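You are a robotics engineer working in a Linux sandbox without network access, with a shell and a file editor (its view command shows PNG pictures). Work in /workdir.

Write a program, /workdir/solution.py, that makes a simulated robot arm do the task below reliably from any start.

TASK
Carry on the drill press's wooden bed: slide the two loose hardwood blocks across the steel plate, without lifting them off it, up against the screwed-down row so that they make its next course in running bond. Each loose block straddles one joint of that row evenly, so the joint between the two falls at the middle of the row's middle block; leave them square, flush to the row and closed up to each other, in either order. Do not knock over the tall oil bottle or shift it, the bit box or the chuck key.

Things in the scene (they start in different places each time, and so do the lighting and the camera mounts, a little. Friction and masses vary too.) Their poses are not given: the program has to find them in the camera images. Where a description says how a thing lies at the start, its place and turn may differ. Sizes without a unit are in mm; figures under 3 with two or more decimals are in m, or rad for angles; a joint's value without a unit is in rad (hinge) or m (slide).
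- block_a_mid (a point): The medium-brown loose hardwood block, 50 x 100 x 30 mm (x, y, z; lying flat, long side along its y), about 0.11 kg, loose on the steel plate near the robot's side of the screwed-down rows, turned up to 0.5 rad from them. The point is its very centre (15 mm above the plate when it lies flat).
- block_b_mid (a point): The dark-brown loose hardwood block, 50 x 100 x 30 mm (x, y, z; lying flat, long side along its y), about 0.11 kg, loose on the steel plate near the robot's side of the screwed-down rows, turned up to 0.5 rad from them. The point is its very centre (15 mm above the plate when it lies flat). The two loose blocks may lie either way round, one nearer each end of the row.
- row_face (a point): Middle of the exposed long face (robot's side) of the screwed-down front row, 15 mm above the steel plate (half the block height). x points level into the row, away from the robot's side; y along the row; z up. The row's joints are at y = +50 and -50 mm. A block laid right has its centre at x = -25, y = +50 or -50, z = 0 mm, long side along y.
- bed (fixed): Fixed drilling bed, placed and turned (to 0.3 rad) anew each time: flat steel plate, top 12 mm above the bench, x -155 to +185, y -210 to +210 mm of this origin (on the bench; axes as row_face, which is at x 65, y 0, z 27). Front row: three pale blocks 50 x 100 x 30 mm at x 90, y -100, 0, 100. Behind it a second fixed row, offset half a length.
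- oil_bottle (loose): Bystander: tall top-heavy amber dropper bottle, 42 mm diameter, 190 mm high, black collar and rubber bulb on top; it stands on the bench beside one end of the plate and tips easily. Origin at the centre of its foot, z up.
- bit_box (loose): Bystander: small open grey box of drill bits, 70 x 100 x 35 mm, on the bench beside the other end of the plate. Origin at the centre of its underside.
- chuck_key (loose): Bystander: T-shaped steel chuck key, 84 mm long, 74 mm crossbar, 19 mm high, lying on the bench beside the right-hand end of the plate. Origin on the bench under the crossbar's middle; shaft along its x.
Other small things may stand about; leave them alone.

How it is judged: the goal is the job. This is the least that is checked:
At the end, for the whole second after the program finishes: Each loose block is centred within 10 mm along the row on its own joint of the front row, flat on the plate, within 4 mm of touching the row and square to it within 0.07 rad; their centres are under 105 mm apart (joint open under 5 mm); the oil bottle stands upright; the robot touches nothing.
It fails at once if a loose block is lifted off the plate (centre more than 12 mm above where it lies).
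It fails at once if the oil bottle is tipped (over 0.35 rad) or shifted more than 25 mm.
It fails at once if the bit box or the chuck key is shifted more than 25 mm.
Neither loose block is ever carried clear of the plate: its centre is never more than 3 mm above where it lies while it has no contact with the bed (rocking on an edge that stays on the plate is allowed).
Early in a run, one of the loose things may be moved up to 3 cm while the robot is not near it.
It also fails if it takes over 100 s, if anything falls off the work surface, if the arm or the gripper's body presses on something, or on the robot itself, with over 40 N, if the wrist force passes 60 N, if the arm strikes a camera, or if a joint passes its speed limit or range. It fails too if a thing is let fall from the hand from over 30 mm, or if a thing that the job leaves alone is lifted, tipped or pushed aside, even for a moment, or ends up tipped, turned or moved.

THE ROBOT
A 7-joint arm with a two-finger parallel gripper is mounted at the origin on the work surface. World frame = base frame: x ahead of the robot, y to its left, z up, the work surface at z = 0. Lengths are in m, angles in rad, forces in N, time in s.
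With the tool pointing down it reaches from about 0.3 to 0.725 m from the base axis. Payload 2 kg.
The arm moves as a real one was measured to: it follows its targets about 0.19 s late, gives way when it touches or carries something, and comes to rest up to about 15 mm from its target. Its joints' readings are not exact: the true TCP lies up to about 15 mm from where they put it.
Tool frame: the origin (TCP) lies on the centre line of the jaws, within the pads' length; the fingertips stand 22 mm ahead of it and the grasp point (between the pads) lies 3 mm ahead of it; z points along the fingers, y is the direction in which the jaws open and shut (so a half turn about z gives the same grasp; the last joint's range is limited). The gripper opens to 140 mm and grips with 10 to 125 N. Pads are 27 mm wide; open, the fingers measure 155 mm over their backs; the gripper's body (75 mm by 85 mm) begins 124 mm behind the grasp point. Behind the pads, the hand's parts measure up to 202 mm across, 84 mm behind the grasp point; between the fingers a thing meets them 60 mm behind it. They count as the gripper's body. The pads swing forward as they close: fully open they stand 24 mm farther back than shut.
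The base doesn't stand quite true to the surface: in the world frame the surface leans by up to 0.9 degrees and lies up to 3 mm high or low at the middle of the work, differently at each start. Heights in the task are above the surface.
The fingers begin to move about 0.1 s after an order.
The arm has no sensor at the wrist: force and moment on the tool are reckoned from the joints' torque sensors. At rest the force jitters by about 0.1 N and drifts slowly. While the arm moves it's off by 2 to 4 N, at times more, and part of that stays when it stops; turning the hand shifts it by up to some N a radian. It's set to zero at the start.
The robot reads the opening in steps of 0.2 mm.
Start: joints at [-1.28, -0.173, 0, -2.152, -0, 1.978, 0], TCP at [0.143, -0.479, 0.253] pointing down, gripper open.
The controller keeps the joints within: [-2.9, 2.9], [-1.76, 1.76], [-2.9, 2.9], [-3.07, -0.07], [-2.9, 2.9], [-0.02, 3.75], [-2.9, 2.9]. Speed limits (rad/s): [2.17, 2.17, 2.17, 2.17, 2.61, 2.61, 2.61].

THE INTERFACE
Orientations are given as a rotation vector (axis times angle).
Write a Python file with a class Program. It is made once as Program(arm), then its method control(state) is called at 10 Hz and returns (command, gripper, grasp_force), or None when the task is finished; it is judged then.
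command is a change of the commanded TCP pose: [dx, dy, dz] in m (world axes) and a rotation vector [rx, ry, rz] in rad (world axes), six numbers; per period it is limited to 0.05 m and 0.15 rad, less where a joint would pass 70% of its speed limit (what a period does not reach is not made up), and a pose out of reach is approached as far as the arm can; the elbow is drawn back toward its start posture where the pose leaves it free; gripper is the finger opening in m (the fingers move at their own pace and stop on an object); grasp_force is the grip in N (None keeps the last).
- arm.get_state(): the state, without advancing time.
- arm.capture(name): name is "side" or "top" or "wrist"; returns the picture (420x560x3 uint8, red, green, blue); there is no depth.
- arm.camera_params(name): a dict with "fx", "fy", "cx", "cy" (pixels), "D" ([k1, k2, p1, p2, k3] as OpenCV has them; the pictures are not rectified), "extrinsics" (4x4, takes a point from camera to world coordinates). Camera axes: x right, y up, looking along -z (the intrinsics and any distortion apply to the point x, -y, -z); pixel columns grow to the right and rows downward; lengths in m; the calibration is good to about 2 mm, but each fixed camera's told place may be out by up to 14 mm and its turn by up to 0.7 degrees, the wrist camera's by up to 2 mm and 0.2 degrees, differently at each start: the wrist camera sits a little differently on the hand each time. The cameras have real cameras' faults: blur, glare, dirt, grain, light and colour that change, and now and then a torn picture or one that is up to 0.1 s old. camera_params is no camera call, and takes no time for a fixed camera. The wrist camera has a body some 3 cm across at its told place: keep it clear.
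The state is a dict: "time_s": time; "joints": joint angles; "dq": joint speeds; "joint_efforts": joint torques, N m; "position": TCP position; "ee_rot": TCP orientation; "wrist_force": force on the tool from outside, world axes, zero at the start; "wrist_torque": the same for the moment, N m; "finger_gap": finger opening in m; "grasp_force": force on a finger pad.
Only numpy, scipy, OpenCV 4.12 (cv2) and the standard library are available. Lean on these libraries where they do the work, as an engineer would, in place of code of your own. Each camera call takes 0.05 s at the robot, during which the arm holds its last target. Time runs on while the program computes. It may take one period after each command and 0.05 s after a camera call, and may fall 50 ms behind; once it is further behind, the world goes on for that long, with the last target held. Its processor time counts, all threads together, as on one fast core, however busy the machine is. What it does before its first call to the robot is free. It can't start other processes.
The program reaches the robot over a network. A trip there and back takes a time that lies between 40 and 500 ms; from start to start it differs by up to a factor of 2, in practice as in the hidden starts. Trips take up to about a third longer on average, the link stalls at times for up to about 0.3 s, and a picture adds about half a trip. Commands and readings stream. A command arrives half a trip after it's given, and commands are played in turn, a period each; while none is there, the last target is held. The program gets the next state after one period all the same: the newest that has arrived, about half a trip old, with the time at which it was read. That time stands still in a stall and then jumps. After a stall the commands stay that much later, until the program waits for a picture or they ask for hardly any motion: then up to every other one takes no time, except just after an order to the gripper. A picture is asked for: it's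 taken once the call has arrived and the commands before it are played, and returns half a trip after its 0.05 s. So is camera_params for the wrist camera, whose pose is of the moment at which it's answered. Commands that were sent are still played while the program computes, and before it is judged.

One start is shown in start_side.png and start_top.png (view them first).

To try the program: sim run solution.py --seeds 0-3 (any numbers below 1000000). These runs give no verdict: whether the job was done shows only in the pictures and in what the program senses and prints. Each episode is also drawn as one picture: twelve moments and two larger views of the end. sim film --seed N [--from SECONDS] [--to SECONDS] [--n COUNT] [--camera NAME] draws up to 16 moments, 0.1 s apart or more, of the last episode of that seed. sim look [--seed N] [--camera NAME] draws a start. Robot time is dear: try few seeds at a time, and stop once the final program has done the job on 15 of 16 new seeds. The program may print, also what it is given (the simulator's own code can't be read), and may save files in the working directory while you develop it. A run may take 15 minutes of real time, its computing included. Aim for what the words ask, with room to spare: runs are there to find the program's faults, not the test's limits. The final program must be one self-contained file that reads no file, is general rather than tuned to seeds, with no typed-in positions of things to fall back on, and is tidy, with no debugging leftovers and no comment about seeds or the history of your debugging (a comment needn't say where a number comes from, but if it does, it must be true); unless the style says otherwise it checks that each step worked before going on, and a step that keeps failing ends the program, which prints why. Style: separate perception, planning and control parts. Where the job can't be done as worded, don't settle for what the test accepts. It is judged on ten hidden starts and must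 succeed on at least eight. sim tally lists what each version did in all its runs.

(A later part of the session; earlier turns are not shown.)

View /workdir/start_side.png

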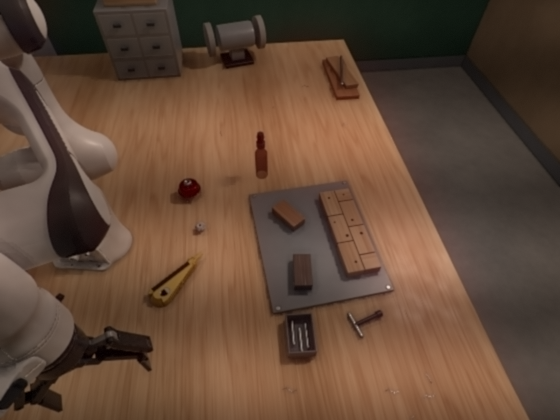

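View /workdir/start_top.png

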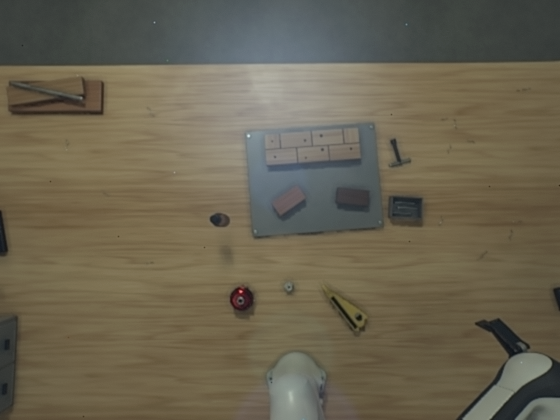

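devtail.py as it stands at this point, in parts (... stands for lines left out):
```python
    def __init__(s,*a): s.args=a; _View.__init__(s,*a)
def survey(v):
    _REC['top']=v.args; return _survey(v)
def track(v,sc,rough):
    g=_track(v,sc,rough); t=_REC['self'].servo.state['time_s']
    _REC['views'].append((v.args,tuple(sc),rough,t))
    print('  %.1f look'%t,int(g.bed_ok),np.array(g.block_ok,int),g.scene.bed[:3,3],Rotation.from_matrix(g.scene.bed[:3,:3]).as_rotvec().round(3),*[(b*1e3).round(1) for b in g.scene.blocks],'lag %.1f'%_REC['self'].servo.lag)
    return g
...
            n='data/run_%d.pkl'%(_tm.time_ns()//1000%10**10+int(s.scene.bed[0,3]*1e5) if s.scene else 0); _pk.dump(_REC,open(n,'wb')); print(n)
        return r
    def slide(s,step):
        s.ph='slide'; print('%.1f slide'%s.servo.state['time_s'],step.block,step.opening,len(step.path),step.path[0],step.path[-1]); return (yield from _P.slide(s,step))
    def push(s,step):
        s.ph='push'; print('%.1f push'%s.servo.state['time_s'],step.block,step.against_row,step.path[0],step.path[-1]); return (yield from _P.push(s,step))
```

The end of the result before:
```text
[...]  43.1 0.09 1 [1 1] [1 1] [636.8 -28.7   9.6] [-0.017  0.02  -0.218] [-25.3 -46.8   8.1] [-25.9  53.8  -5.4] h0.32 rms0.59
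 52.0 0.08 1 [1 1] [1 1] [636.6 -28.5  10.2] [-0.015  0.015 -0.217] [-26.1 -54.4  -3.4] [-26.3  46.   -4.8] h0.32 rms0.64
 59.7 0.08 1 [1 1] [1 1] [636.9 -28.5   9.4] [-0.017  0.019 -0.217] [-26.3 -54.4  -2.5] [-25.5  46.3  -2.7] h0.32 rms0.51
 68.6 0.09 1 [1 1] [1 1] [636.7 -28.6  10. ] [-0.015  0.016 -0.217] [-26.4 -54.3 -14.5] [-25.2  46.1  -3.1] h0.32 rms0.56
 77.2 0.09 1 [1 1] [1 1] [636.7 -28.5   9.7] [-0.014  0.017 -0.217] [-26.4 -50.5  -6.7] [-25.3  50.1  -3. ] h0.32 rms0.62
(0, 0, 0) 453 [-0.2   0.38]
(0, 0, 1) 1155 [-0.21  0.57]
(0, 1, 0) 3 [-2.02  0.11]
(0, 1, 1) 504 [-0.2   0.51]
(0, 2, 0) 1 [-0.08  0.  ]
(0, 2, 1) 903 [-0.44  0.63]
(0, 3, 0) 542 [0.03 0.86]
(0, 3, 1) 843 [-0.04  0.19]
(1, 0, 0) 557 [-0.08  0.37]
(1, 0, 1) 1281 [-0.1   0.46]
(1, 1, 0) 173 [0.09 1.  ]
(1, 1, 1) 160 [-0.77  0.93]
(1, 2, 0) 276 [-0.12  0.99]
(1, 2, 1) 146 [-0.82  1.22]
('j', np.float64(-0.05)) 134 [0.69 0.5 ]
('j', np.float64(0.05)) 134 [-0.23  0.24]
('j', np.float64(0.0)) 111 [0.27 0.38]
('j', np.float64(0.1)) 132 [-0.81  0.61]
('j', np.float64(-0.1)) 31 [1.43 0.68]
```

```bash
cd /workdir; cat > ev2.py <<'E'
import solution as S,pickle,sys,numpy as np,glob,time
P0=S.PLATE.copy()
D=[v for f in sorted(glob.glob('data/run_*.pkl')) for v in pickle.load(open(f,'rb'))['views']][::2]
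for ins in (0,.001,.002):
  S.PLATE=P0-np.sign(P0)*ins;res={}
  for a,sc,rough,t in D:
    v=S.View(*a);g=S.track(v,S.Scene(*sc),rough)
    P=S.EdgeProbe(v,g.scene,3);pk,fd=P.peaks();e=P.edges
    for m,p,k,o in zip(*(z[fd&(e.owner==0)] for z in (P.points,pk,e.kind,e.outward))):
        res.setdefault((int(k),'x' if abs(o[0])>.5 else 'y',round(float(m[0] if abs(o[0])>.5 else m[1]),2)),[]).append(p)
  print(ins,np.sqrt(np.mean(np.concatenate(list(res.values()))**2)))
  for k,r in sorted(res.items()): print('  ',k,len(r),np.round([np.median(r),np.std(r)],2))
E
python3 ev2.py; python3 rv.py 9909:10 7658:10 >/dev/null; python3 -c "
import cv2;i=cv2.imread('m.png');cv2.imwrite('m.png',cv2.resize(cv2.hconcat([i[80:620,350:700],i[80:620,896+350:896+700]]),None,fx=2.4,fy=2.4,interpolation=cv2.INTER_CUBIC))"
```

View /workdir/m.png

```text
0 0.6461813937239876
   (0, 'x', -0.22) 313 [-0.06  0.32]
   (0, 'x', 0.1) 178 [-0.45  0.31]
   (0, 'x', 0.12) 109 [-1.3   0.73]
   (0, 'y', -0.21) 70 [-0.23  0.26]
   (0, 'y', -0.15) 68 [-0.37  0.58]
   (0, 'y', 0.15) 42 [-0.34  0.23]
   (0, 'y', 0.21) 55 [-0.06  0.24]
   (1, 'x', 0.0) 293 [-0.16  0.37]
   (1, 'y', 0.15) 3 [-2.02  0.11]
   (2, 'x', 0.0) 472 [-0.44  0.63]
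   (2, 'y', 0.15) 1 [-0.08  0.  ]
   (3, 'x', 0.05) 444 [-0.04  0.19]
   (3, 'y', -0.1) 15 [1.78 0.61]
   (3, 'y', -0.05) 69 [0.72 0.5 ]
   (3, 'y', 0.0) 61 [0.24 0.35]
   (3, 'y', 0.05) 72 [-0.23  0.25]
   (3, 'y', 0.1) 72 [-0.86  0.61]
0.001 0.6045320841281365
   (0, 'x', -0.22) 313 [-0.09  0.32]
   (0, 'x', 0.1) 127 [-0.19  0.43]
   (0, 'x', 0.12) 19 [-1.45  0.81]
   (0, 'y', -0.21) 70 [-0.38  0.34]
   (0, 'y', -0.15) 67 [-0.91  0.63]
   (0, 'y', 0.15) 42 [-0.9   0.45]
   (0, 'y', 0.21) 55 [-0.12  0.25]
   (1, 'x', 0.0) 292 [-0.37  0.35]
   (1, 'y', 0.15) 1 [0.33 0.  ]
   (2, 'x', 0.0) 472 [-0.46  0.62]
   (2, 'y', 0.15) 1 [-1.64  0.  ]
   (3, 'x', 0.05) 444 [-0.06  0.18]
   (3, 'y', -0.1) 15 [1.88 0.78]
   (3, 'y', -0.05) 69 [0.64 0.53]
   (3, 'y', 0.0) 61 [0.29 0.42]
   (3, 'y', 0.05) 72 [-0.17  0.24]
   (3, 'y', 0.1) 72 [-0.75  0.63]
0.002 0.6666335467242368
   (0, 'x', -0.22) 312 [-0.11  0.32]
   (0, 'x', 0.1) 38 [-0.08  0.31]
   (0, 'x', 0.12) 7 [-0.47  0.8 ]
   (0, 'y', -0.21) 71 [-0.4   0.45]
   (0, 'y', -0.15) 68 [-1.06  0.89]
   (0, 'y', 0.15) 44 [-1.34  0.72]
   (0, 'y', 0.21) 55 [-0.17  0.26]
   (1, 'x', 0.0) 302 [-0.55  0.42]
   (2, 'x', 0.0) 468 [-0.59  0.62]
   (3, 'x', 0.05) 442 [-0.09  0.17]
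   (3, 'y', -0.1) 16 [1.47 0.88]
   (3, 'y', -0.05) 69 [0.42 0.52]
   (3, 'y', 0.0) 60 [0.32 0.43]
   (3, 'y', 0.05) 72 [-0.12  0.19]
   (3, 'y', 0.1) 72 [-0.51  0.53]
```

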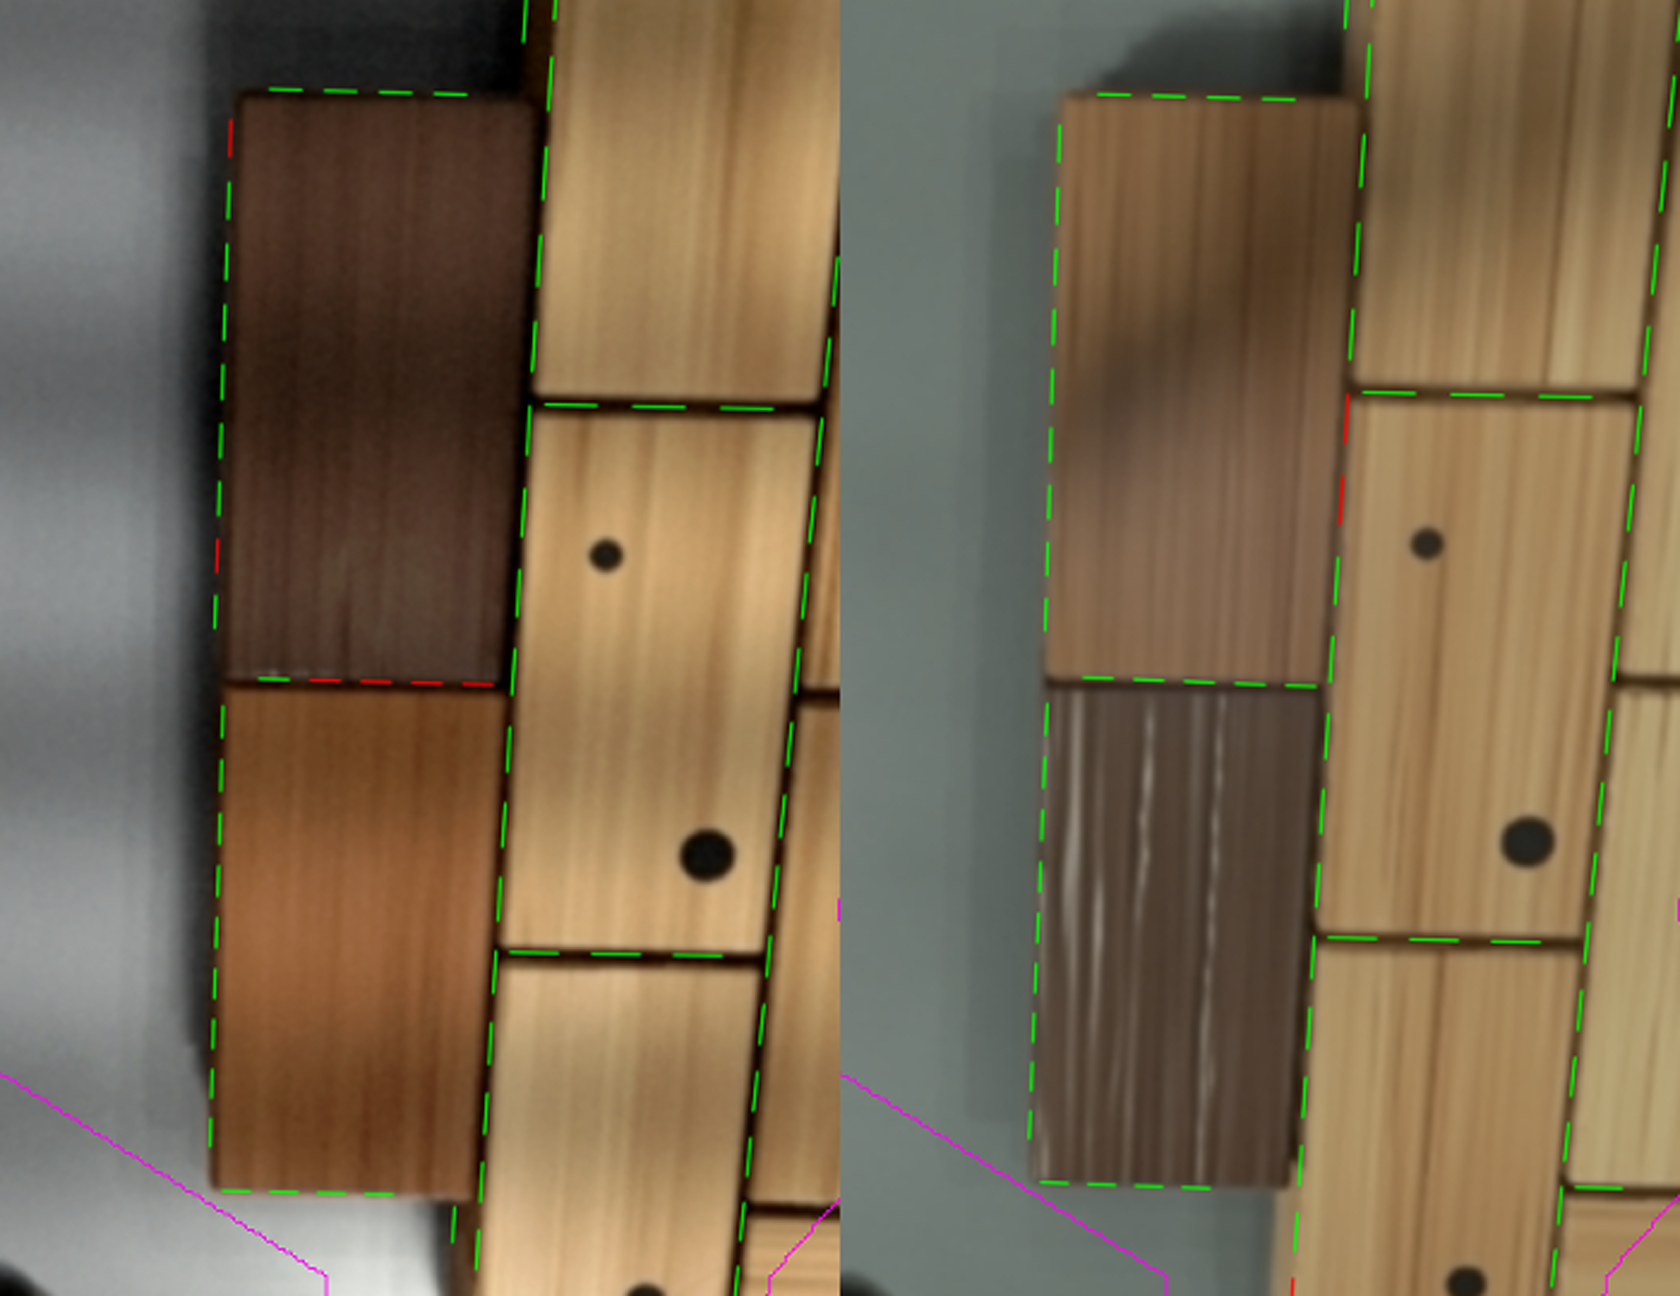

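```bash
cd /workdir; python3 - <<'E'
s=open('solution.py').read()
def rep(a,b):
    global s
    assert s.count(a)==1,(s.count(a),a)
    s=s.replace(a,b)
rep("add(0, OUTLINE, a, b, 0.0, 0.02)","add(0, OUTLINE, a, b, 0.0, 0.02, -1.5 * BEVEL)")
rep("add(owner, CREASE if side_shows else OUTLINE, a, b, HEIGHT, step)","add(owner, CREASE if side_shows else OUTLINE, a, b, HEIGHT, step, BEVEL / 2)")
rep("# the blocks' edges are eased","# eased edges look this much farther in than they are")
rep("leaves_wood = (cooling / np.maximum(cooling.max(axis=1, keepdims=True), 0.015)) ** 2","leaves_wood = np.minimum(cooling / np.maximum(0.65 * cooling.max(axis=1, keepdims=True), 0.012), 1) ** 2")
a=s.index("def track("); b=s.index("# ------------------------------------------------------------------ planning")
s=s[:a]+'''def track(view, scene, rough=False, doubted=()):
    """Update the scene from a wrist picture.

    With `rough` the bed may be some centimetres out.  The `doubted` blocks, and any that
    is not seen where it should be, are searched for around their last known place.
    """
    sigma = [0.004, 0.004, 0.003, 0.005, 0.005, 0.01]
    if rough:
        span = np.full(2, 0.06)
        bed = search_bed(view, scene.bed, -span, span, np.arange(-0.06, 0.061, 0.02))
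        scene, sigma = Scene(bed, scene.blocks), [0.02, 0.02, 0.02, 0.015, 0.015, 0.03]
    sighting = fit_scene(view, scene, sigma)
    lost = [i for i in range(2) if i in doubted or (sighting.block_in_view[i] and not sighting.block_ok[i])]
    if sighting.bed_ok and lost:
        bed, blocks = sighting.scene.bed, list(sighting.scene.blocks)
        for i in lost:
            blocks[i] = search_block(view, bed, [blocks[1 - i]], scene.blocks[i])
        second = fit_scene(view, Scene(bed, blocks), sigma)
        if second.bed_ok and sum(second.block_ok) >= sum(sighting.block_ok):
            sighting = second
    blocks = [new if ok else old for new, old, ok in zip(sighting.scene.blocks, scene.blocks, sighting.block_ok)]
    return sighting._replace(scene=Scene(sighting.scene.bed, blocks))


'''+s[b:]
rep('''def rectangle(''','''def move_along(pose, source, target):
    """Where `pose` ends up if it is fixed to a body that goes from pose `source` to pose `target`."""
    turn = target[2] - source[2]
    return np.r_[place((*target[:2], turn), pose[:2] - source[:2]), pose[2] + turn]


def rectangle(''')
a=s.index("SIDES = (-1, 1)"); b=s.index("def heading(")
s=s[:a]+'''SIDES = (-1, 1)                 # which end of the row each block belongs to
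STAGING_GAP = 0.021             # left between a gripped block and the row, for the far finger
RUN_UP = 0.035                  # a slide ends with this stretch along the row
SQUEEZE = 0.0008                # a block is sent this far into its neighbour, to close the joint
GRIP_OPENINGS = (0.074, 0.062)  # the narrower is for tight places
END_PUSH_OPENING = 0.014
LANDING_GAP = 0.012             # between the fingers and a block they are about to push
OVERHANG_LIMIT = 0.025          # of the low hand past the plate's ends, where the bystanders are
FLUSH_TOLERANCE, SQUARE_TOLERANCE = 0.0018, 0.025
JOINT_TOLERANCE, CENTRE_TOLERANCE = 0.0015, 0.0025

# A Slide has the hand's pose at the grip and the block's path; a Push has the hand's path.
# `outcome` is the pose in which the step should leave the block.
Slide = namedtuple("Slide", "name block opening grip path outcome")
Push = namedtuple("Push", "name block opening path outcome")


def separation(a, b):
    """Gap between two convex polygons along their best separating edge; negative if they overlap."""
    sides = np.vstack([np.roll(p, -1, axis=0) - p for p in (a, b)])
    normals = sides[:, ::-1] * [1, -1] / np.linalg.norm(sides, axis=1, keepdims=True)
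    pa, pb = a @ normals.T, b @ normals.T
    return np.maximum(pa.min(axis=0) - pb.max(axis=0), pb.min(axis=0) - pa.max(axis=0)).max()


def finger_room(hand, opening, other_block):
    """Least room between the lowered fingers and the row or the other block."""
    fingers = place(hand, rectangle(opening + 2 * PAD_THICKNESS, PAD_WIDTH))
    return min(separation(fingers, ROWS), separation(fingers, outline(other_block)))


def overhang(hand, opening):
    """How far the hand's links and body reach past the nearer end of the plate."""
    parts = np.vstack([rectangle(0.125 + 0.55 * opening, 0.040), rectangle(0.085, 0.075)])
    return np.abs(place(hand, parts)[:, 1]).max() - PLATE[2, 1]


def outward_error(blocks, i):
    return SIDES[i] * blocks[i][1] - LENGTH / 2


def row_gap(block):
    return -block[0] - WIDTH / 2


def is_flush(block):
    return row_gap(block) < FLUSH_TOLERANCE and abs(block[2]) < SQUARE_TOLERANCE


def is_staged(blocks, i):
    """Whether a push straight at the row brings the block near enough to its place."""
    block = blocks[i]
    return row_gap(block) < STAGING_GAP + 0.015 and abs(block[2]) < 0.15 and abs(outward_error(blocks, i)) < 0.012


def goal_y(blocks, i):
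    """Where along the row block i should go: onto its joint, and up to its neighbour if that is nearly right."""
    other = outward_error(blocks, 1 - i)
    closes_joint = is_staged(blocks, 1 - i) and other < CENTRE_TOLERANCE
    return SIDES[i] * (LENGTH / 2 + (min(0.0, -other - SQUEEZE) if closes_joint else 0.0))


def plan_slide(blocks, i):
    """The best grip and path that stage block i, with a merit to compare plans by; None if no grip fits."""
    start, other = blocks[i], blocks[1 - i]
    grips = []
    for opening, shift in product(GRIP_OPENINGS, (0.0, -0.012, 0.012, -0.024, 0.024)):
        hand = np.r_[place(start, [0.0, shift]), start[2]]
        room, reach = finger_room(hand, opening, other), overhang(hand, opening)
        if room > 0.002 and reach < OVERHANG_LIMIT:
            merit = min(room, 0.007) + 0.2 * opening - 0.08 * abs(shift) - 0.3 * max(reach + 0.008, 0.0)
            grips.append((merit, opening, hand))
    if not grips:
        return None
    grip_merit, opening, hand = max(grips, key=lambda entry: entry[0])

    goal = np.array([-WIDTH / 2 - STAGING_GAP, goal_y(blocks, i), 0.0])
    beside = goal + [0.0, SIDES[i] * RUN_UP, 0.0]
    detours = [[]] + [[np.array(pose)] for pose in product(
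        (start[0], start[0] - 0.025, goal[0] - 0.03), (start[1], beside[1]), (start[2], 0.0))]
    paths = []
    for detour in detours:
        path = np.array([start, *detour, beside])
        sweep = np.vstack([np.linspace(a, b, 6)[1:] for a, b in zip(path, path[1:])])
        shapes = np.array([outline(pose) for pose in sweep])
        if detour and shapes[..., 0].min() < PLATE[0, 0]:
            continue
        room = min(-shapes[..., 0].max(), min(separation(shape, outline(other)) for shape in shapes))
        length = np.linalg.norm(np.diff(path, axis=0) * [1, 1, 0.1], axis=1).sum()
        paths.append((min(room, 0.008) - 0.02 * length - 0.0005 * len(detour), path[1:]))
    path_merit, path = max(paths, key=lambda entry: entry[0])
    in_the_way = 0.0 if is_staged(blocks, 1 - i) else min(separation(outline(goal), outline(other)) - 0.005, 0.0)
    return grip_merit + path_merit + in_the_way, Slide("slide", i, opening, hand, path, goal)


def plan_push_home(blocks, i):
    """Push the middle of the block's long side with the back of the shut fingers."""
    block, reach = blocks[i], WIDTH / 2 + PAD_THICKNESS
    steerable = 0.2 * max(row_gap(block), 0.0)
    outcome = np.array([-WIDTH / 2, block[1] + np.clip(goal_y(blocks, i) - block[1], -steerable, steerable), 0.0])
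    touch = np.array([block[0] - reach, block[1], 0.0])
    return Push("push home", i, 0.0, [touch - [LANDING_GAP, 0, 0], touch, outcome - [reach, 0, 0]], outcome)


def plan_push_along(blocks, i, drift):
    """Push the block's outer end with the edges of both fingers; `drift` is how far in y such pushes have erred."""
    outcome = np.array([min(blocks[i][0], -WIDTH / 2), goal_y(blocks, i), 0.0])
    end = outcome + [-0.001, SIDES[i] * (LENGTH + PAD_WIDTH) / 2 - drift, 0.0]
    landing = end + [0.0, blocks[i][1] - outcome[1] + SIDES[i] * LANDING_GAP, 0.0]
    return Push("push along", i, END_PUSH_OPENING, [landing, end], outcome)


def next_step(blocks, drift):
    """The Slide or Push to do next; None when the course is laid."""
    def fits(push):
        return (finger_room(push.path[0], push.opening, blocks[1 - push.block]) > 0.003
                and overhang(push.path[0], push.opening) < OVERHANG_LIMIT)

    unlaid = [i for i in range(2) if not is_flush(blocks[i])]
    pushes = [push for push in (plan_push_home(blocks, i) for i in unlaid) if fits(push)]
    for push in pushes:
        if is_staged(blocks, push.block):
            return push
    slides = [plan for plan in (plan_slide(blocks, i) for i in unlaid if not is_staged(blocks, i)) if plan]
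    if slides:
        return max(slides, key=lambda plan: plan[0])[1]
    if pushes:
        return pushes[0]
    if unlaid:
        raise Failure("there is no room for the fingers beside a loose block")

    errors = [outward_error(blocks, i) for i in range(2)]
    if sum(errors) < JOINT_TOLERANCE and abs(errors[1] - errors[0]) / 2 < CENTRE_TOLERANCE:
        return None
    push = plan_push_along(blocks, int(np.argmax(errors)), drift)
    if not fits(push):
        raise Failure("the block's end cannot be reached without coming near the bystanders")
    return push


'''+s[b:]
a=s.index("class Program:")
s=s[:a]+'''class Program:
    """Looks, asks the planner for a step, does it, and looks again."""

    SURVEY_HEIGHT, INSPECT_HEIGHT, HOVER_HEIGHT, WORK_HEIGHT = 0.26, 0.11, 0.06, 0.012  # of the fingertips
    PRELOAD = 0.006     # the soft arm's target is kept this far below a gripped block, to hold it down
    OVERDRIVE = 0.014   # it goes this far past where a pushed block meets the row
    BACK_OFF = 0.018    # and this far short of it afterwards, so that the rising fingers do not rub the block
    MAX_TRIES = 4
    LAST_START = 84.0   # no step is begun after this time (s)

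    def __init__(self, arm):
        self.arm = arm
        self.servo = self.scene = self.wrist = self.hand_eye = self.quarter_turn = None
        # The arm's readings err differently at different heights, so the bed seems to shift as the hand goes down.
        self.seen_from = None           # TCP height of the latest look
        self.high_look = None           # TCP height and bed origin of the first look
        self.slant = np.zeros(3)        # seeming shift of the bed per metre of height
        self.job = self.run()

    def control(self, state):
        if self.servo is None:
            self.servo = Servo(state)
        self.servo.state = state
        return next(self.job, None)

    def run(self):
        try:
            yield from self.find_work()
            yield from self.lay_course()
            print(f"Course laid: {self.report()}.")
        except (Failure, Obstructed) as reason:
            print(f"Stopped: {reason}.")
            if self.scene is not None:
                yield from self.withdraw()
        yield from self.servo.hold(0.5, trimming=False)

    def report(self):
        a, b = self.scene.blocks
        return (f"centres at y = {1e3 * a[1]:.1f} and {1e3 * b[1]:.1f} mm, {1e3 * row_gap(a):.1f} and "
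                f"{1e3 * row_gap(b):.1f} mm from the row, turned {a[2]:.3f} and {b[2]:.3f} rad")

    # Between the bed frame and the arm's own.

    def up(self):
        return self.scene.bed[:3, 2]

    def pose(self, hand, height, opening):
        """TCP pose for a hand pose on the bed, with the fingertips at the given height."""
        bed = self.scene.bed
        rotation = Rotation.from_matrix(bed[:3, :3]) * Rotation.from_euler("ZX", [hand[2] + self.quarter_turn, np.pi])
        position = transform(bed, [hand[0], hand[1], height + tip_reach(opening)])
        if self.seen_from is not None:
            position += self.slant * (position[2] - self.seen_from)
        return Pose(position, rotation)

    def hand(self):
        """The hand's present pose on the bed."""
        now = self.servo.measured()
        tool = np.linalg.inv(self.scene.bed) @ frame(now.rotation, now.position)
        return np.r_[tool[:2, 3], (heading(tool) - self.quarter_turn + np.pi) % (2 * np.pi) - np.pi]

    # Looking.

    def find_work(self):
        top = self.arm.camera_params("top")
        for _ in range(self.MAX_TRIES):
            self.scene = survey(View(self.arm.capture("top"), top, np.asarray(top["extrinsics"])))
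            if self.scene is not None:
                break
        else:
            raise Failure("the overhead camera does not find the bed")
        self.wrist = self.arm.camera_params("wrist")
        start = self.servo.measured()
        self.hand_eye = np.linalg.inv(frame(start.rotation, start.position)) @ self.wrist["extrinsics"]
        self.quarter_turn = choose_quarter_turn(self.scene)

        over = self.pose((-0.07, 0.0, 0.0), self.SURVEY_HEIGHT, FULL_OPENING)
        yaw = (heading(start.rotation.as_matrix()) + heading(self.scene.bed) + self.quarter_turn) / 2
        halfway = Pose((start.position + over.position) / 2 + [0, 0, 0.025], Rotation.from_euler("ZX", [yaw, np.pi]))
        yield from self.servo.move([halfway, over], 0.22)
        yield from self.look([], rough=True)
        self.high_look = self.seen_from, self.scene.bed[:3, 3]

    def glance(self, needed, rough=False, doubted=()):
        """Update the scene from one wrist picture; returns whether the bed and the needed blocks were seen."""
        servo = self.servo
        picture = self.arm.capture("wrist")
        servo.state = self.arm.get_state()
        servo.catch_up()
        now = servo.measured()
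        tool = frame(now.rotation, now.position)
        hulls = [transform(tool, hull) for hull in finger_hulls(servo.state["finger_gap"])]
        sighting = track(View(picture, self.wrist, tool @ self.hand_eye, hulls), self.scene, rough, doubted)
        if sighting.bed_ok:
            self.scene, self.seen_from = sighting.scene, now.position[2]
        return sighting.bed_ok and all(sighting.block_ok[i] for i in needed)

    def look(self, needed, rough=False, doubted=()):
        """Glance twice from here if need be, then from other places higher up."""
        servo = self.servo
        yield from servo.hold(0.6, trimming=False)
        if self.glance(needed, rough, doubted) or self.glance(needed, rough, doubted):
            return
        y = np.mean([self.scene.blocks[i][1] for i in needed] or [0.0]) / 2
        for x, turn in ((-0.04, 0.15), (-0.10, -0.15)):
            height = self.SURVEY_HEIGHT if rough else self.SURVEY_HEIGHT - 0.06
            yield from servo.move([self.pose((x, y, turn), height, servo.opening)], 0.14)
            servo.opening = FULL_OPENING
            yield from servo.hold(0.6, trimming=False)
            if self.glance(needed, True, doubted):
                return
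        raise Failure("the wrist camera does not find the bed and the blocks")

    def look_before(self, slide):
        """Look closely at a block about to be gripped; it may have been moved since it was last seen."""
        self.servo.opening = GRIP_OPENINGS[0] + 0.01
        yield from self.servo.move([self.pose(slide.grip, self.HOVER_HEIGHT, self.servo.opening)], 0.14)
        yield from self.look([slide.block], doubted=[slide.block])

    def inspect(self):
        """Look at the course from straight above, where no side face blurs the blocks' outlines."""
        camera = place((0, 0, self.quarter_turn), self.hand_eye[:2, 3] * [1, -1])
        hand = (-WIDTH / 2 - camera[0], -0.2 * camera[1], 0.0)
        yield from self.servo.move([self.pose(hand, self.INSPECT_HEIGHT, FULL_OPENING)], 0.14)
        self.servo.opening = FULL_OPENING
        yield from self.look([i for i in range(2) if is_staged(self.scene.blocks, i)])
        height, origin = self.high_look
        if height - self.seen_from > 0.1:
            self.slant = np.clip((origin - self.scene.bed[:3, 3]) / (height - self.seen_from), -0.06, 0.06) * [1, 1, 0]

    # Acting.

    def lay_course(self):
        tries, drift = Counter(), 0.0
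        if not isinstance(next_step(self.scene.blocks, drift), Slide):
            yield from self.inspect()
        while (step := next_step(self.scene.blocks, drift)) is not None:
            tries[step.name, step.block] += 1
            if tries[step.name, step.block] > self.MAX_TRIES:
                raise Failure(f"the step '{step.name}' keeps failing, with {self.report()}")
            if self.servo.state["time_s"] > self.LAST_START:
                raise Failure(f"out of time, with {self.report()}")
            try:
                yield from self.slide(step) if isinstance(step, Slide) else self.push(step)
            except Obstructed as reason:
                print(f"The step '{step.name}' was broken off: {reason}.")
            yield from self.withdraw()
            yield from self.inspect()
            if step.name == "push along":
                drift = np.clip(drift + 0.8 * (self.scene.blocks[step.block][1] - step.outcome[1]), -0.005, 0.005)

    def lower(self, hand, opening, working_opening):
        """Bring the fingertips down beside a block, to be at working height with the jaws at `working_opening`."""
        servo = self.servo
        servo.opening = opening
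        yield from servo.move([self.pose(hand, HEIGHT + 0.018, opening)], 0.12)
        yield from servo.settle(0.003, 1.5)
        before = servo.force()
        yield from servo.move([self.pose(hand, self.WORK_HEIGHT, working_opening)], 0.05)
        yield from servo.settle(0.003, 0.8)
        if (servo.force() - before) @ self.up() > 8.0 or servo.free_error() @ self.up() < -0.010:
            raise Obstructed("the fingers came down on something")

    def grip(self):
        """Shut the jaws on the block and start to hold it down on the plate."""
        servo = self.servo
        servo.opening = WIDTH - 0.015
        servo.contact, servo.preload = -self.up(), self.PRELOAD
        for _ in range(round(servo.lag) + 15):
            yield servo.tick()
            if servo.state["grasp_force"] > 10.0 and abs(servo.state["finger_gap"] - WIDTH) < 0.005:
                return
        raise Obstructed("the block is not squarely between the pads")

    def slide(self, step):
        """Grip the block where it lies and slide it, held down on the plate, to just in front of its place."""
        servo, i = self.servo, step.block
        yield from self.look_before(step)
        plan = plan_slide(self.scene.blocks, i)
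        if plan is None:
            raise Obstructed("there is no room for the fingers")
        step, start = plan[1], self.scene.blocks[i]
        yield from self.lower(step.grip, step.opening, WIDTH)
        yield from self.grip()
        hands = [move_along(step.grip, start, pose) for pose in step.path]
        yield from servo.move([self.pose(hand, self.WORK_HEIGHT, WIDTH) for hand in hands], 0.06, 0.4)
        yield from servo.hold(0.6, trimming=False)

        # See how the block sits in the hand and against the row before the last stretch.
        self.scene.blocks[i] = step.path[-1]
        hand = self.hand() if self.glance([i]) else hands[-1]
        block = self.scene.blocks[i]
        if np.abs(block - step.path[-1])[:2].max() > 0.015:
            raise Obstructed("the block did not follow the hand")
        end = move_along(hand, block, step.outcome)
        yield from servo.move([self.pose(end, self.WORK_HEIGHT, WIDTH)], 0.022)
        yield from servo.settle(0.001, 1.5)
        self.scene.blocks[i] = step.outcome

    def push(self, step):
        """Push the block along the step's path and back away from it."""
        servo = self.servo
        yield from self.lower(step.path[0], step.opening, step.opening)
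        poses = [self.pose(hand, self.WORK_HEIGHT, step.opening) for hand in step.path]
        ahead = poses[1].position - poses[0].position
        ahead /= np.linalg.norm(ahead)
        end = poses[-1]
        if step.name == "push home":
            servo.expect_contact(ahead)
            yield from servo.move(poses[1:] + [Pose(end.position + self.OVERDRIVE * ahead, end.rotation)], 0.025)
            yield from servo.hold(0.5)
        else:
            yield from servo.move([end], 0.012)
            yield from servo.settle(0.001, 1.5)
            servo.expect_contact(ahead)
        self.scene.blocks[step.block] = step.outcome
        yield from servo.move([Pose(end.position - self.BACK_OFF * ahead, end.rotation)], 0.06, guarded=False)
        yield from servo.hold(0.2)

    def withdraw(self):
        """Let go, and raise the fingertips clear of the blocks."""
        servo = self.servo
        if servo.preload is not None:
            servo.opening = max(servo.state["finger_gap"], WIDTH) + 0.014
            yield from servo.hold(0.4, trimming=False)
        position, rotation = servo.wanted
        rise = self.HOVER_HEIGHT + tip_reach(servo.opening) - (position - self.scene.bed[:3, 3]) @ self.up()
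        servo.contact = servo.preload = None
        if rise > 0.005:
            servo.drop_trim(self.up())
            yield from servo.move([Pose(position + rise * self.up(), rotation)], 0.09, guarded=False)
'''
open('solution.py','w').write(s)
d=open('devtail.py').read()
d=d.replace("def track(v,sc,rough):\n    g=_track(v,sc,rough);","def track(v,sc,rough,db):\n    g=_track(v,sc,rough,db);").replace("tuple(sc),rough,t","(sc.bed,list(sc.blocks)),(rough,db),t")
d=d.replace("step.opening,len(step.path),step.path[0],step.path[-1]","step.opening,len(step.path),step.grip,step.outcome").replace("step.against_row,step.path[0],step.path[-1]","step.name,step.outcome,s.slant")
open('devtail.py','w').write(d)
for f in ('ev.py','rv.py','ev2.py'):
    e=open(f).read().replace("S.Scene(*sc),rough)","S.Scene(*sc),*(rough if isinstance(rough,tuple) else (rough,)))");open(f,'w').write(e)
E
python3 ev.py | tail -62; cat solution.py devtail.py > dev.py; sim run dev.py --seeds 10-13
```

```text
 28.8 0.09 1 [0 1] [0 1] [700.5 -37.6  10.9] [-0.028  0.03   0.161] [-26.2 -50.5  -0.4] [-107.6   59.    51.6] h0.28 rms0.87
 30.9 0.11 1 [0 1] [0 1] [699.6 -43.8  12.2] [-0.051  0.027  0.147] [-26.2 -50.5  -0.4] [-106.6   57.5   64. ] h0.44 rms0.93
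 32.6 0.09 1 [1 1] [1 1] [700.1 -39.6  10.2] [-0.029  0.026  0.156] [-25.8 -50.    1.4] [-107.1   58.1   55.2] h0.32 rms0.45
 34.1 0.09 1 [0 1] [0 1] [700.5 -37.7  11.1] [-0.029  0.029  0.162] [-26.2 -50.5  -0.6] [-107.6   59.2   51. ] h0.29 rms0.80
 34.6 0.09 1 [0 1] [0 1] [700.5 -37.7  11.1] [-0.029  0.029  0.162] [-26.2 -50.5  -0.6] [-107.6   59.2   53. ] h0.29 rms0.79
 36.7 0.10 1 [1 1] [1 1] [699.6 -43.7  13. ] [-0.05   0.022  0.147] [-25.9 -48.6  10.9] [-106.5   57.4   64.3] h0.44 rms0.74
 47.3 0.11 1 [1 1] [1 1] [699.9 -39.2  10.4] [-0.027  0.026  0.157] [-26.2 -51.9   4.5] [-43.8  49.6 -16.2] h0.32 rms0.32
 55.6 0.10 1 [1 1] [1 1] [700.2 -38.9  10.7] [-0.028  0.025  0.157] [-26.4 -51.6   5.6] [-26.   48.9   3. ] h0.32 rms0.44
data/run_7355847658.pkl
  3.4 0.10 1 [1 1] [1 1] [ 577.2 -135.3   11.7] [-0.019  0.005 -0.297] [ -87.4  -65.3 -290.6] [-106.8   79.3 -614.9] h0.48 rms0.66
  5.9 0.09 1 [1 1] [1 1] [ 579.6 -127.8    8.6] [-0.021  0.002 -0.286] [ -87.8  -65.6 -299.4] [-106.5   78.3 -618.6] h0.29 rms0.48
 14.9 0.10 1 [1 1] [1 1] [ 580.7 -129.5    9.1] [-0.016 -0.001 -0.287] [-44.2 -51.3   1.9] [-107.1   79.3 -616.7] h0.31 rms0.74
 15.6 0.09 1 [1 1] [1 1] [ 580.7 -129.6    9.2] [-0.016 -0.001 -0.287] [-44.2 -51.3   1.2] [-107.1   79.2 -614.7] h0.31 rms0.76
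 17.4 0.11 1 [1 1] [1 1] [ 579.5 -134.3   10.5] [-0.026 -0.003 -0.293] [-43.7 -50.7   2.6] [-106.7   79.1 -613.2] h0.43 rms0.76
 27.4 0.09 1 [0 1] [0 1] [ 580.6 -128.    11.9] [-0.023 -0.001 -0.291] [-25.  -53.5   0. ] [-106.9   79.5 -618.2] h0.28 rms0.85
 38.3 0.09 1 [1 1] [1 1] [ 580.5 -129.1   10. ] [-0.021 -0.004 -0.288] [-25.6 -54.9 -24.3] [-41.3  44.9 -18.2] h0.31 rms0.57
 46.3 0.09 1 [0 1] [0 1] [ 580.6 -129.4   10. ] [-0.021 -0.001 -0.288] [-25.  -54.5   0. ] [-41.5  45.  -17.5] h0.32 rms0.58
 54.3 0.09 1 [0 1] [0 1] [ 580.7 -129.3   10.1] [-0.023 -0.    -0.29 ] [-25.  -54.2   0. ] [-41.5  44.8 -17. ] h0.32 rms0.48
 62.8 0.19 1 [0 1] [1 1] [ 580.7 -129.5    9.7] [-0.02  -0.002 -0.288] [-25.4 -54.9  -3.7] [-25.7  46.2  -6.5] h0.32 rms0.52
 72.8 0.08 1 [1 1] [1 1] [ 580.4 -129.7   10.2] [-0.025 -0.    -0.29 ] [-24.8 -51.5 -14.8] [-25.5  47.4  -5. ] h0.32 rms0.55
data/run_7356099909.pkl
  3.8 0.10 1 [1 1] [1 1] [619.6 -23.7  15.9] [-0.022  0.005 -0.206] [-125.6 -129.6 -741.5] [-119.1  145.5  161.6] h0.47 rms0.74
  6.3 0.09 1 [0 1] [0 1] [623.6 -15.6  16.7] [-0.022  0.011 -0.197] [-126.1 -130.3 -733.7] [-120.6  144.   149.5] h0.28 rms0.32
 16.0 0.10 1 [0 1] [0 1] [620.6 -18.   15.8] [-0.025  0.005 -0.2  ] [-126.1 -130.3 -733.7] [-41.2  53.7  -7.9] h0.32 rms0.71
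 25.0 0.09 1 [1 0] [1 0] [620.1 -15.8  13. ] [-0.024  0.005 -0.197] [-124.1 -130.3 -749.6] [-25.  50.   0.] h0.29 rms0.72
 36.2 0.09 1 [1 1] [1 1] [620.6 -17.4  16.1] [-0.023  0.002 -0.2  ] [-42.4 -50.5   1.2] [-24.5  52.9   1. ] h0.32 rms0.41
 44.9 0.09 1 [1 1] [1 1] [620.6 -17.8  16. ] [-0.021  0.002 -0.198] [-25.8 -48.8 -13.2] [-24.5  53.1  -0.1] h0.32 rms0.51
 53.9 0.09 1 [1 1] [1 1] [620.7 -18.   15.3] [-0.018  0.003 -0.198] [-26.2 -54.5 -12.2] [-25.3  45.2  -6.6] h0.32 rms0.47
 54.4 0.09 1 [1 1] [1 1] [620.8 -17.8  15.5] [-0.02   0.003 -0.199] [-26.  -54.6  -8. ] [-25.3  45.   -6.9] h0.32 rms0.49
 56.2 0.10 1 [1 1] [1 1] [620.7 -22.7  15.5] [-0.027 -0.003 -0.205] [-26.  -54.3   0.4] [-25.   45.1  -2.1] h0.44 rms0.67
 65.0 0.09 1 [1 1] [1 1] [620.6 -17.8  16. ] [-0.02  -0.002 -0.198] [-25.4 -54.2   4.1] [-25.   44.9  -6.6] h0.32 rms0.55
 73.3 0.09 1 [1 1] [1 1] [620.4 -17.8  16.5] [-0.025 -0.001 -0.2  ] [-25.7 -48.9  -5.8] [-25.3  49.3  -1.4] h0.32 rms0.52
data/run_7358056460.pkl
  3.8 0.10 1 [1 1] [1 1] [634.6 -33.7  13. ] [-0.017  0.021 -0.225] [-106.1 -106.6  393. ] [-57.   90.4 -11. ] h0.48 rms0.77
  6.3 0.10 1 [0 1] [0 1] [639.4 -26.4  11.8] [-0.017  0.026 -0.212] [-107.8 -107.6  392.8] [-56.9  88.6  -4.5] h0.29 rms0.76
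 14.8 0.09 1 [0 1] [0 1] [636.1 -28.3  11.1] [-0.016  0.02  -0.218] [-107.8 -107.6  392.8] [-44.6  49.6 -10.1] h0.32 rms0.74
 24.0 0.09 1 [1 0] [1 0] [635.  -26.5   9.7] [-0.019  0.021 -0.216] [-106.5 -107.4  398. ] [-25.  50.   0.] h0.29 rms0.76
 34.4 0.09 1 [1 1] [1 1] [636.2 -28.   11.6] [-0.017  0.018 -0.217] [-46.5 -46.2  -2.7] [-25.5  53.7  -4.9] h0.31 rms0.36
 43.1 0.08 1 [1 1] [1 1] [636.3 -28.2  11.5] [-0.016  0.018 -0.218] [-25.  -46.4   7.5] [-25.7  53.8  -6. ] h0.32 rms0.48
 52.0 0.08 1 [1 1] [1 1] [636.2 -28.3  11.3] [-0.016  0.018 -0.218] [-25.9 -54.1   1.2] [-26.5  46.3  -4. ] h0.32 rms0.38
 59.7 0.08 1 [1 1] [1 1] [636.3 -28.   11.3] [-0.016  0.018 -0.217] [-26.  -54.   -1.4] [-25.3  46.4  -2.9] h0.32 rms0.40
 68.6 0.09 1 [1 1] [1 1] [636.1 -28.3  11.5] [-0.015  0.018 -0.217] [-25.8 -53.8   1.6] [-25.2  46.3  -3.7] h0.32 rms0.38
 77.2 0.08 1 [1 1] [1 1] [636.1 -28.4  11.4] [-0.015  0.018 -0.217] [-26.2 -49.8 -10.4] [-25.2  50.4  -1.9] h0.32 rms0.37
(0, 0, 0) 447 [-0.34  0.6 ]
(0, 0, 1) 1038 [-0.07  0.57]
(0, 1, 0) 2 [1.01 0.03]
(0, 1, 1) 529 [-0.6   0.57]
(0, 2, 0) 1 [-0.13  0.  ]
(0, 2, 1) 898 [-0.18  0.54]
(0, 3, 0) 540 [-0.07  0.47]
(0, 3, 1) 839 [-0.04  0.18]
(1, 0, 0) 548 [-0.07  0.42]
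(1, 0, 1) 1239 [-0.05  0.55]
(1, 1, 0) 173 [-0.06  0.97]
(1, 1, 1) 177 [-0.91  1.  ]
(1, 2, 0) 280 [-0.12  0.99]
(1, 2, 1) 165 [-0.2  1.2]
('j', np.float64(-0.05)) 134 [0.22 0.37]
('j', np.float64(0.05)) 134 [-0.09  0.18]
('j', np.float64(0.0)) 110 [0.21 0.3 ]
('j', np.float64(0.1)) 130 [-0.4   0.35]
('j', np.float64(-0.1)) 32 [0.98 0.83]
seed 10: ran (63.25 s, 1.81 s of it while the program computed)
  peaks (forces smoothed over 0.04 s; joint_speed as a share of its limit): {'wrist_N': 8.27, 'joint_speed': 0.33}
  printed:
      4.3 look 1 [1 0] [ 0.6351 -0.0339  0.0125] [-0.021  0.022 -0.227] [-106.  -106.9  397.9] [-53.8  88.6 -30.8] lag 4.7
    4.3 slide 1 0.074 1 [-0.0538  0.0886 -0.0308] [-0.046  0.05   0.   ]
      7.3 look 1 [0 1] [ 0.6386 -0.0264  0.0128] [-0.022  0.021 -0.214] [-106.  -106.9  397.9] [-56.4  88.7  -2.1] lag 5.8
      12.1 look 1 [0 1] [ 0.639  -0.0242  0.0133] [-0.022  0.019 -0.206] [-106.  -106.9  397.9] [-51.6  83.3  -8.9] lag 5.8
      18.6 look 1 [0 1] [ 0.636  -0.0283  0.0113] [-0.017  0.015 -0.217] [-106.  -106.9  397.9] [-46.9  50.4   7.6] lag 5.8
    18.6 push 1 push home [-0.025  0.05   0.   ] [-0.0059 -0.0337  0.    ]
      28.7 look 1 [0 1] [ 0.636  -0.0283  0.0117] [-0.015  0.013 -0.217] [-106.  -106.9  397.9] [-24.7  50.8  -1.8] lag 5.2
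    28.7 slide 0 0.074 1 [-0.106  -0.1069  0.3979] [-0.046  -0.0484  0.    ]
      30.7 look 1 [1 1] [ 0.6346 -0.0265  0.0108] [-0.017  0.012 -0.214] [-106.  -107.3  396.8] [-25.   51.4   3.1] lag 5.2
    The step 'slide' was broken off: the hand met a large force.
      37.4 look 1 [0 1] [ 0.6358 -0.0282  0.0117] [-0.014  0.012 -0.217] [-106.  -107.3  396.8] [-24.7  50.7  -1.8] lag 5.2
    37.4 slide 0 0.074 1 [-0.106  -0.1073  0.3968] [-0.046  -0.0485  0.    ]
      39.4 look 1 [1 0] [ 0.6346 -0.0264  0.0111] [-0.017  0.011 -0.214] [-103.9 -107.6  401. ] [-24.7  50.7  -1.8] lag 5.2
      44.8 look 1 [1 0] [ 0.6355 -0.025   0.0099] [-0.016  0.013 -0.215] [-48.1 -87.3  33.7] [-24.7  50.7  -1.8] lag 5.2
      51.4 look 1 [1 1] [ 0.6361 -0.0282  0.0118] [-0.015  0.012 -0.216] [-46.6 -49.2   5.6] [-24.7  51.   -2.3] lag 5.2
    51.4 push 0 push home [-0.025  -0.0482  0.    ] [-0.0062 -0.0334  0.    ]
      60.9 look 1 [1 1] [ 0.6361 -0.0282  0.0118] [-0.014  0.013 -0.216] [-25.1 -49.    6.5] [-24.8  51.   -2.8] lag 5.2
    Course laid: centres at y = -49.0 and 51.0 mm, 0.1 and -0.2 mm from the row, turned 0.007 and -0.003 rad.
    data/run_7678375547.pkl
seed 11: ran (57.33 s, 2.21 s of it while the program computed)
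  peaks (forces smoothed over 0.04 s; joint_speed as a share of its limit): {'wrist_N': 8.46, 'joint_speed': 0.37}
  printed:
      4.0 look 1 [1 1] [ 0.5778 -0.1346  0.0108] [-0.023  0.004 -0.296] [ -87.4  -65.6 -287. ] [-106.8   79.2 -614.1] lag 4.9
    4.0 slide 0 0.074 1 [-0.0874 -0.0656 -0.287 ] [-0.046 -0.05   0.   ]
      6.7 look 1 [1 1] [ 0.5797 -0.1283  0.0082] [-0.022  0.005 -0.285] [ -88.1  -65.5 -298.3] [-106.7   78.8 -617.8] lag 4.4
      11.0 look 1 [1 0] [ 0.5806 -0.1266  0.0077] [-0.021  0.003 -0.283] [-45.1 -82.8 -17.5] [-106.7   78.8 -617.8] lag 4.4
      17.5 look 1 [1 1] [ 0.5804 -0.1298  0.0098] [-0.021 -0.005 -0.287] [-44.8 -49.9  -4.9] [-106.5   79.  -614.3] lag 4.4
    17.5 push 0 push home [-0.025 -0.05   0.   ] [-0.0163 -0.0299  0.    ]
      26.8 look 1 [1 1] [ 0.5804 -0.1294  0.0104] [-0.018 -0.011 -0.287] [-25.1 -50.2  -4.6] [-106.1   78.9 -617. ] lag 4.4
    26.8 slide 1 0.074 1 [-0.1061  0.0789 -0.617 ] [-0.046  0.049  0.   ]
      29.1 look 1 [0 1] [ 0.5811 -0.1273  0.0113] [-0.013 -0.009 -0.287] [-25.1 -50.2  -4.6] [-107.    79.1 -617.6] lag 4.4
      35.1 look 1 [0 1] [ 0.5819 -0.1261  0.0109] [-0.013 -0.009 -0.286] [-25.1 -50.2  -4.6] [-43.4  85.3 -34.6] lag 4.2
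      40.8 look 1 [1 1] [ 0.5803 -0.1293  0.0104] [-0.018 -0.012 -0.288] [-23.5 -50.4   5. ] [-47.2  49.    0.4] lag 4.2
    40.8 push 1 push home [-0.025   0.0488  0.    ] [-0.0157 -0.033   0.    ]
      50.8 look 1 [0 1] [ 0.5804 -0.1293  0.0107] [-0.017 -0.013 -0.287] [-23.5 -50.4   5. ] [-24.9  50.1  -4.7] lag 4.2
      51.2 look 1 [0 1] [ 0.5803 -0.1292  0.0106] [-0.016 -0.014 -0.287] [-23.5 -50.4   5. ] [-24.8  50.1  -4.3] lag 4.2
      53.1 look 1 [0 1] [ 0.58   -0.1329  0.0106] [-0.026 -0.01  -0.293] [-23.5 -50.4   5. ] [-26.1  50.6  -7.6] lag 4.2
      54.8 look 1 [0 1] [ 0.5794 -0.1334  0.0101] [-0.025  0.001 -0.292] [-23.5 -50.4   5. ] [-25.5  50.8  -2.2] lag 4.2
    Stopped: the wrist camera does not find the bed and the blocks.
    data/run_7675691009.pkl
seed 12: ran (65.25 s, 1.67 s of it while the program computed)
  peaks (forces smoothed over 0.04 s; joint_speed as a share of its limit): {'wrist_N': 9.52, 'joint_speed': 0.33}
  printed:
      4.3 look 1 [1 1] [ 0.6199 -0.0239  0.0162] [-0.024 -0.003 -0.206] [-125.5 -129.7 -738.7] [-119.3  145.   149.9] lag 4.7
    4.3 slide 1 0.074 1 [-0.1193  0.145   0.1499] [-0.046  0.05   0.   ]
      7.0 look 1 [0 1] [ 0.623  -0.0149  0.0191] [-0.024 -0.003 -0.197] [-125.5 -129.7 -738.7] [-119.9  144.   150.3] lag 4.1
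      12.7 look 1 [0 1] [ 0.6221 -0.0141  0.0181] [-0.025 -0.004 -0.194] [-125.5 -129.7 -738.7] [-46.9  89.5  -3.8] lag 4.8
      18.8 look 1 [0 1] [ 0.6204 -0.0176  0.0162] [-0.021 -0.004 -0.198] [-125.5 -129.7 -738.7] [-48.2  50.8  -6. ] lag 4.8
    18.8 push 1 push home [-0.025  0.05   0.   ] [-0.003  -0.0414 -0.    ]
      28.6 look 1 [0 1] [ 0.6205 -0.0177  0.0158] [-0.02  -0.002 -0.199] [-125.5 -129.7 -738.7] [-24.1  51.6   0.2] lag 4.5
    28.6 slide 0 0.074 1 [-0.1255 -0.1297 -0.7387] [-0.046  -0.0476  0.    ]
      31.1 look 1 [1 0] [ 0.6197 -0.016   0.0138] [-0.021 -0.002 -0.193] [-124.3 -130.1 -750.3] [-24.1  51.6   0.2] lag 5.3
    The step 'slide' was broken off: the hand met a large force.
      38.2 look 1 [0 1] [ 0.6205 -0.0178  0.0155] [-0.02  -0.001 -0.198] [-124.3 -130.1 -750.3] [-24.2  51.2  -4.5] lag 5.5
    38.2 slide 0 0.074 1 [-0.1243 -0.1301 -0.7503] [-0.046 -0.048  0.   ]
      40.5 look 1 [1 0] [ 0.62   -0.016   0.0137] [-0.021 -0.    -0.195] [-122.9 -130.5 -751.8] [-24.2  51.2  -4.5] lag 5.4
      47.0 look 1 [1 0] [ 0.6201 -0.0147  0.0143] [-0.02   0.001 -0.197] [-44.7 -86.6 -35.2] [-24.2  51.2  -4.5] lag 5.1
      53.5 look 1 [1 1] [ 0.6205 -0.0178  0.0155] [-0.019  0.    -0.199] [-45.  -49.3  -6. ] [-24.2  50.1  -2.2] lag 5.1
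    53.5 push 0 push home [-0.025  -0.0491  0.    ] [-0.0034 -0.0386  0.    ]
      62.9 look 1 [1 1] [ 0.6205 -0.0178  0.0156] [-0.019  0.001 -0.198] [-25.2 -49.3  -3.7] [-24.2  50.1   0.9] lag 5.1
    Course laid: centres at y = -49.3 and 50.1 mm, 0.2 and -0.8 mm from the row, turned -0.004 and 0.001 rad.
    data/run_7680050518.pkl
seed 13: ran (55.25 s, 1.36 s of it while the program computed)
  peaks (forces smoothed over 0.04 s; joint_speed as a share of its limit): {'wrist_N': 8.5, 'joint_speed': 0.33}
  printed:
      4.9 look 1 [1 1] [0.6922 0.0835 0.0139] [-0.023 -0.007 -0.16 ] [ -73.8  -85.3 -332.1] [-165.1   58.6  267.9] lag 4.0
    4.9 slide 0 0.074 1 [-0.0738 -0.0853 -0.3321] [-0.046 -0.05   0.   ]
      7.8 look 1 [1 1] [0.6885 0.0915 0.0125] [-0.019  0.001 -0.152] [ -72.8  -85.4 -331.8] [-164.1   58.4  272.5] lag 4.0
      12.2 look 1 [1 0] [0.6884 0.0935 0.0115] [-0.019  0.004 -0.153] [-47.5 -85.1 -48.9] [-164.1   58.4  272.5] lag 4.0
      18.0 look 1 [1 1] [0.6895 0.0903 0.0124] [-0.019  0.01  -0.154] [-46.  -49.9  -0.3] [-164.3   57.9  272.9] lag 4.0
    18.0 push 0 push home [-0.025 -0.05   0.   ] [ 0.0158 -0.0409  0.    ]
      27.4 look 1 [1 1] [0.6896 0.0902 0.0124] [-0.019  0.012 -0.154] [-25.7 -50.3  -0.2] [-164.3   57.8  271.5] lag 4.0
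    27.4 slide 1 0.074 1 [-0.1643  0.0578  0.2715] [-0.046   0.0489  0.    ]
      29.7 look 1 [0 1] [0.69   0.0937 0.0156] [-0.017  0.011 -0.149] [-25.7 -50.3  -0.2] [-165.4   58.1  267.8] lag 4.0
      36.5 look 1 [0 1] [0.6901 0.0934 0.0152] [-0.015  0.007 -0.146] [-25.7 -50.3  -0.2] [-40.3  88.9  26.6] lag 4.0
      43.2 look 1 [1 1] [0.6894 0.0902 0.0123] [-0.016  0.01  -0.153] [-25.5 -50.3  -1.6] [-47.2  49.9   4.6] lag 4.0
    43.2 push 1 push home [-0.025   0.0489  0.    ] [ 0.0172 -0.0411  0.    ]
      52.9 look 1 [1 1] [0.6895 0.0902 0.0123] [-0.017  0.011 -0.154] [-25.6 -50.5   0. ] [-25.5  49.6   0.5] lag 4.0
    Course laid: centres at y = -50.5 and 49.6 mm, 0.6 and 0.5 mm from the row, turned 0.000 and 0.001 rad.
    data/run_7673379960.pkl
seed 10 drawn, picture: /workdir/pics/film_11_10.png
seed 11 drawn, picture: /workdir/pics/film_11_11.png
seed 12 drawn, picture: /workdir/pics/film_11_12.png
seed 13 drawn, picture: /workdir/pics/film_11_13.png
4 run
```

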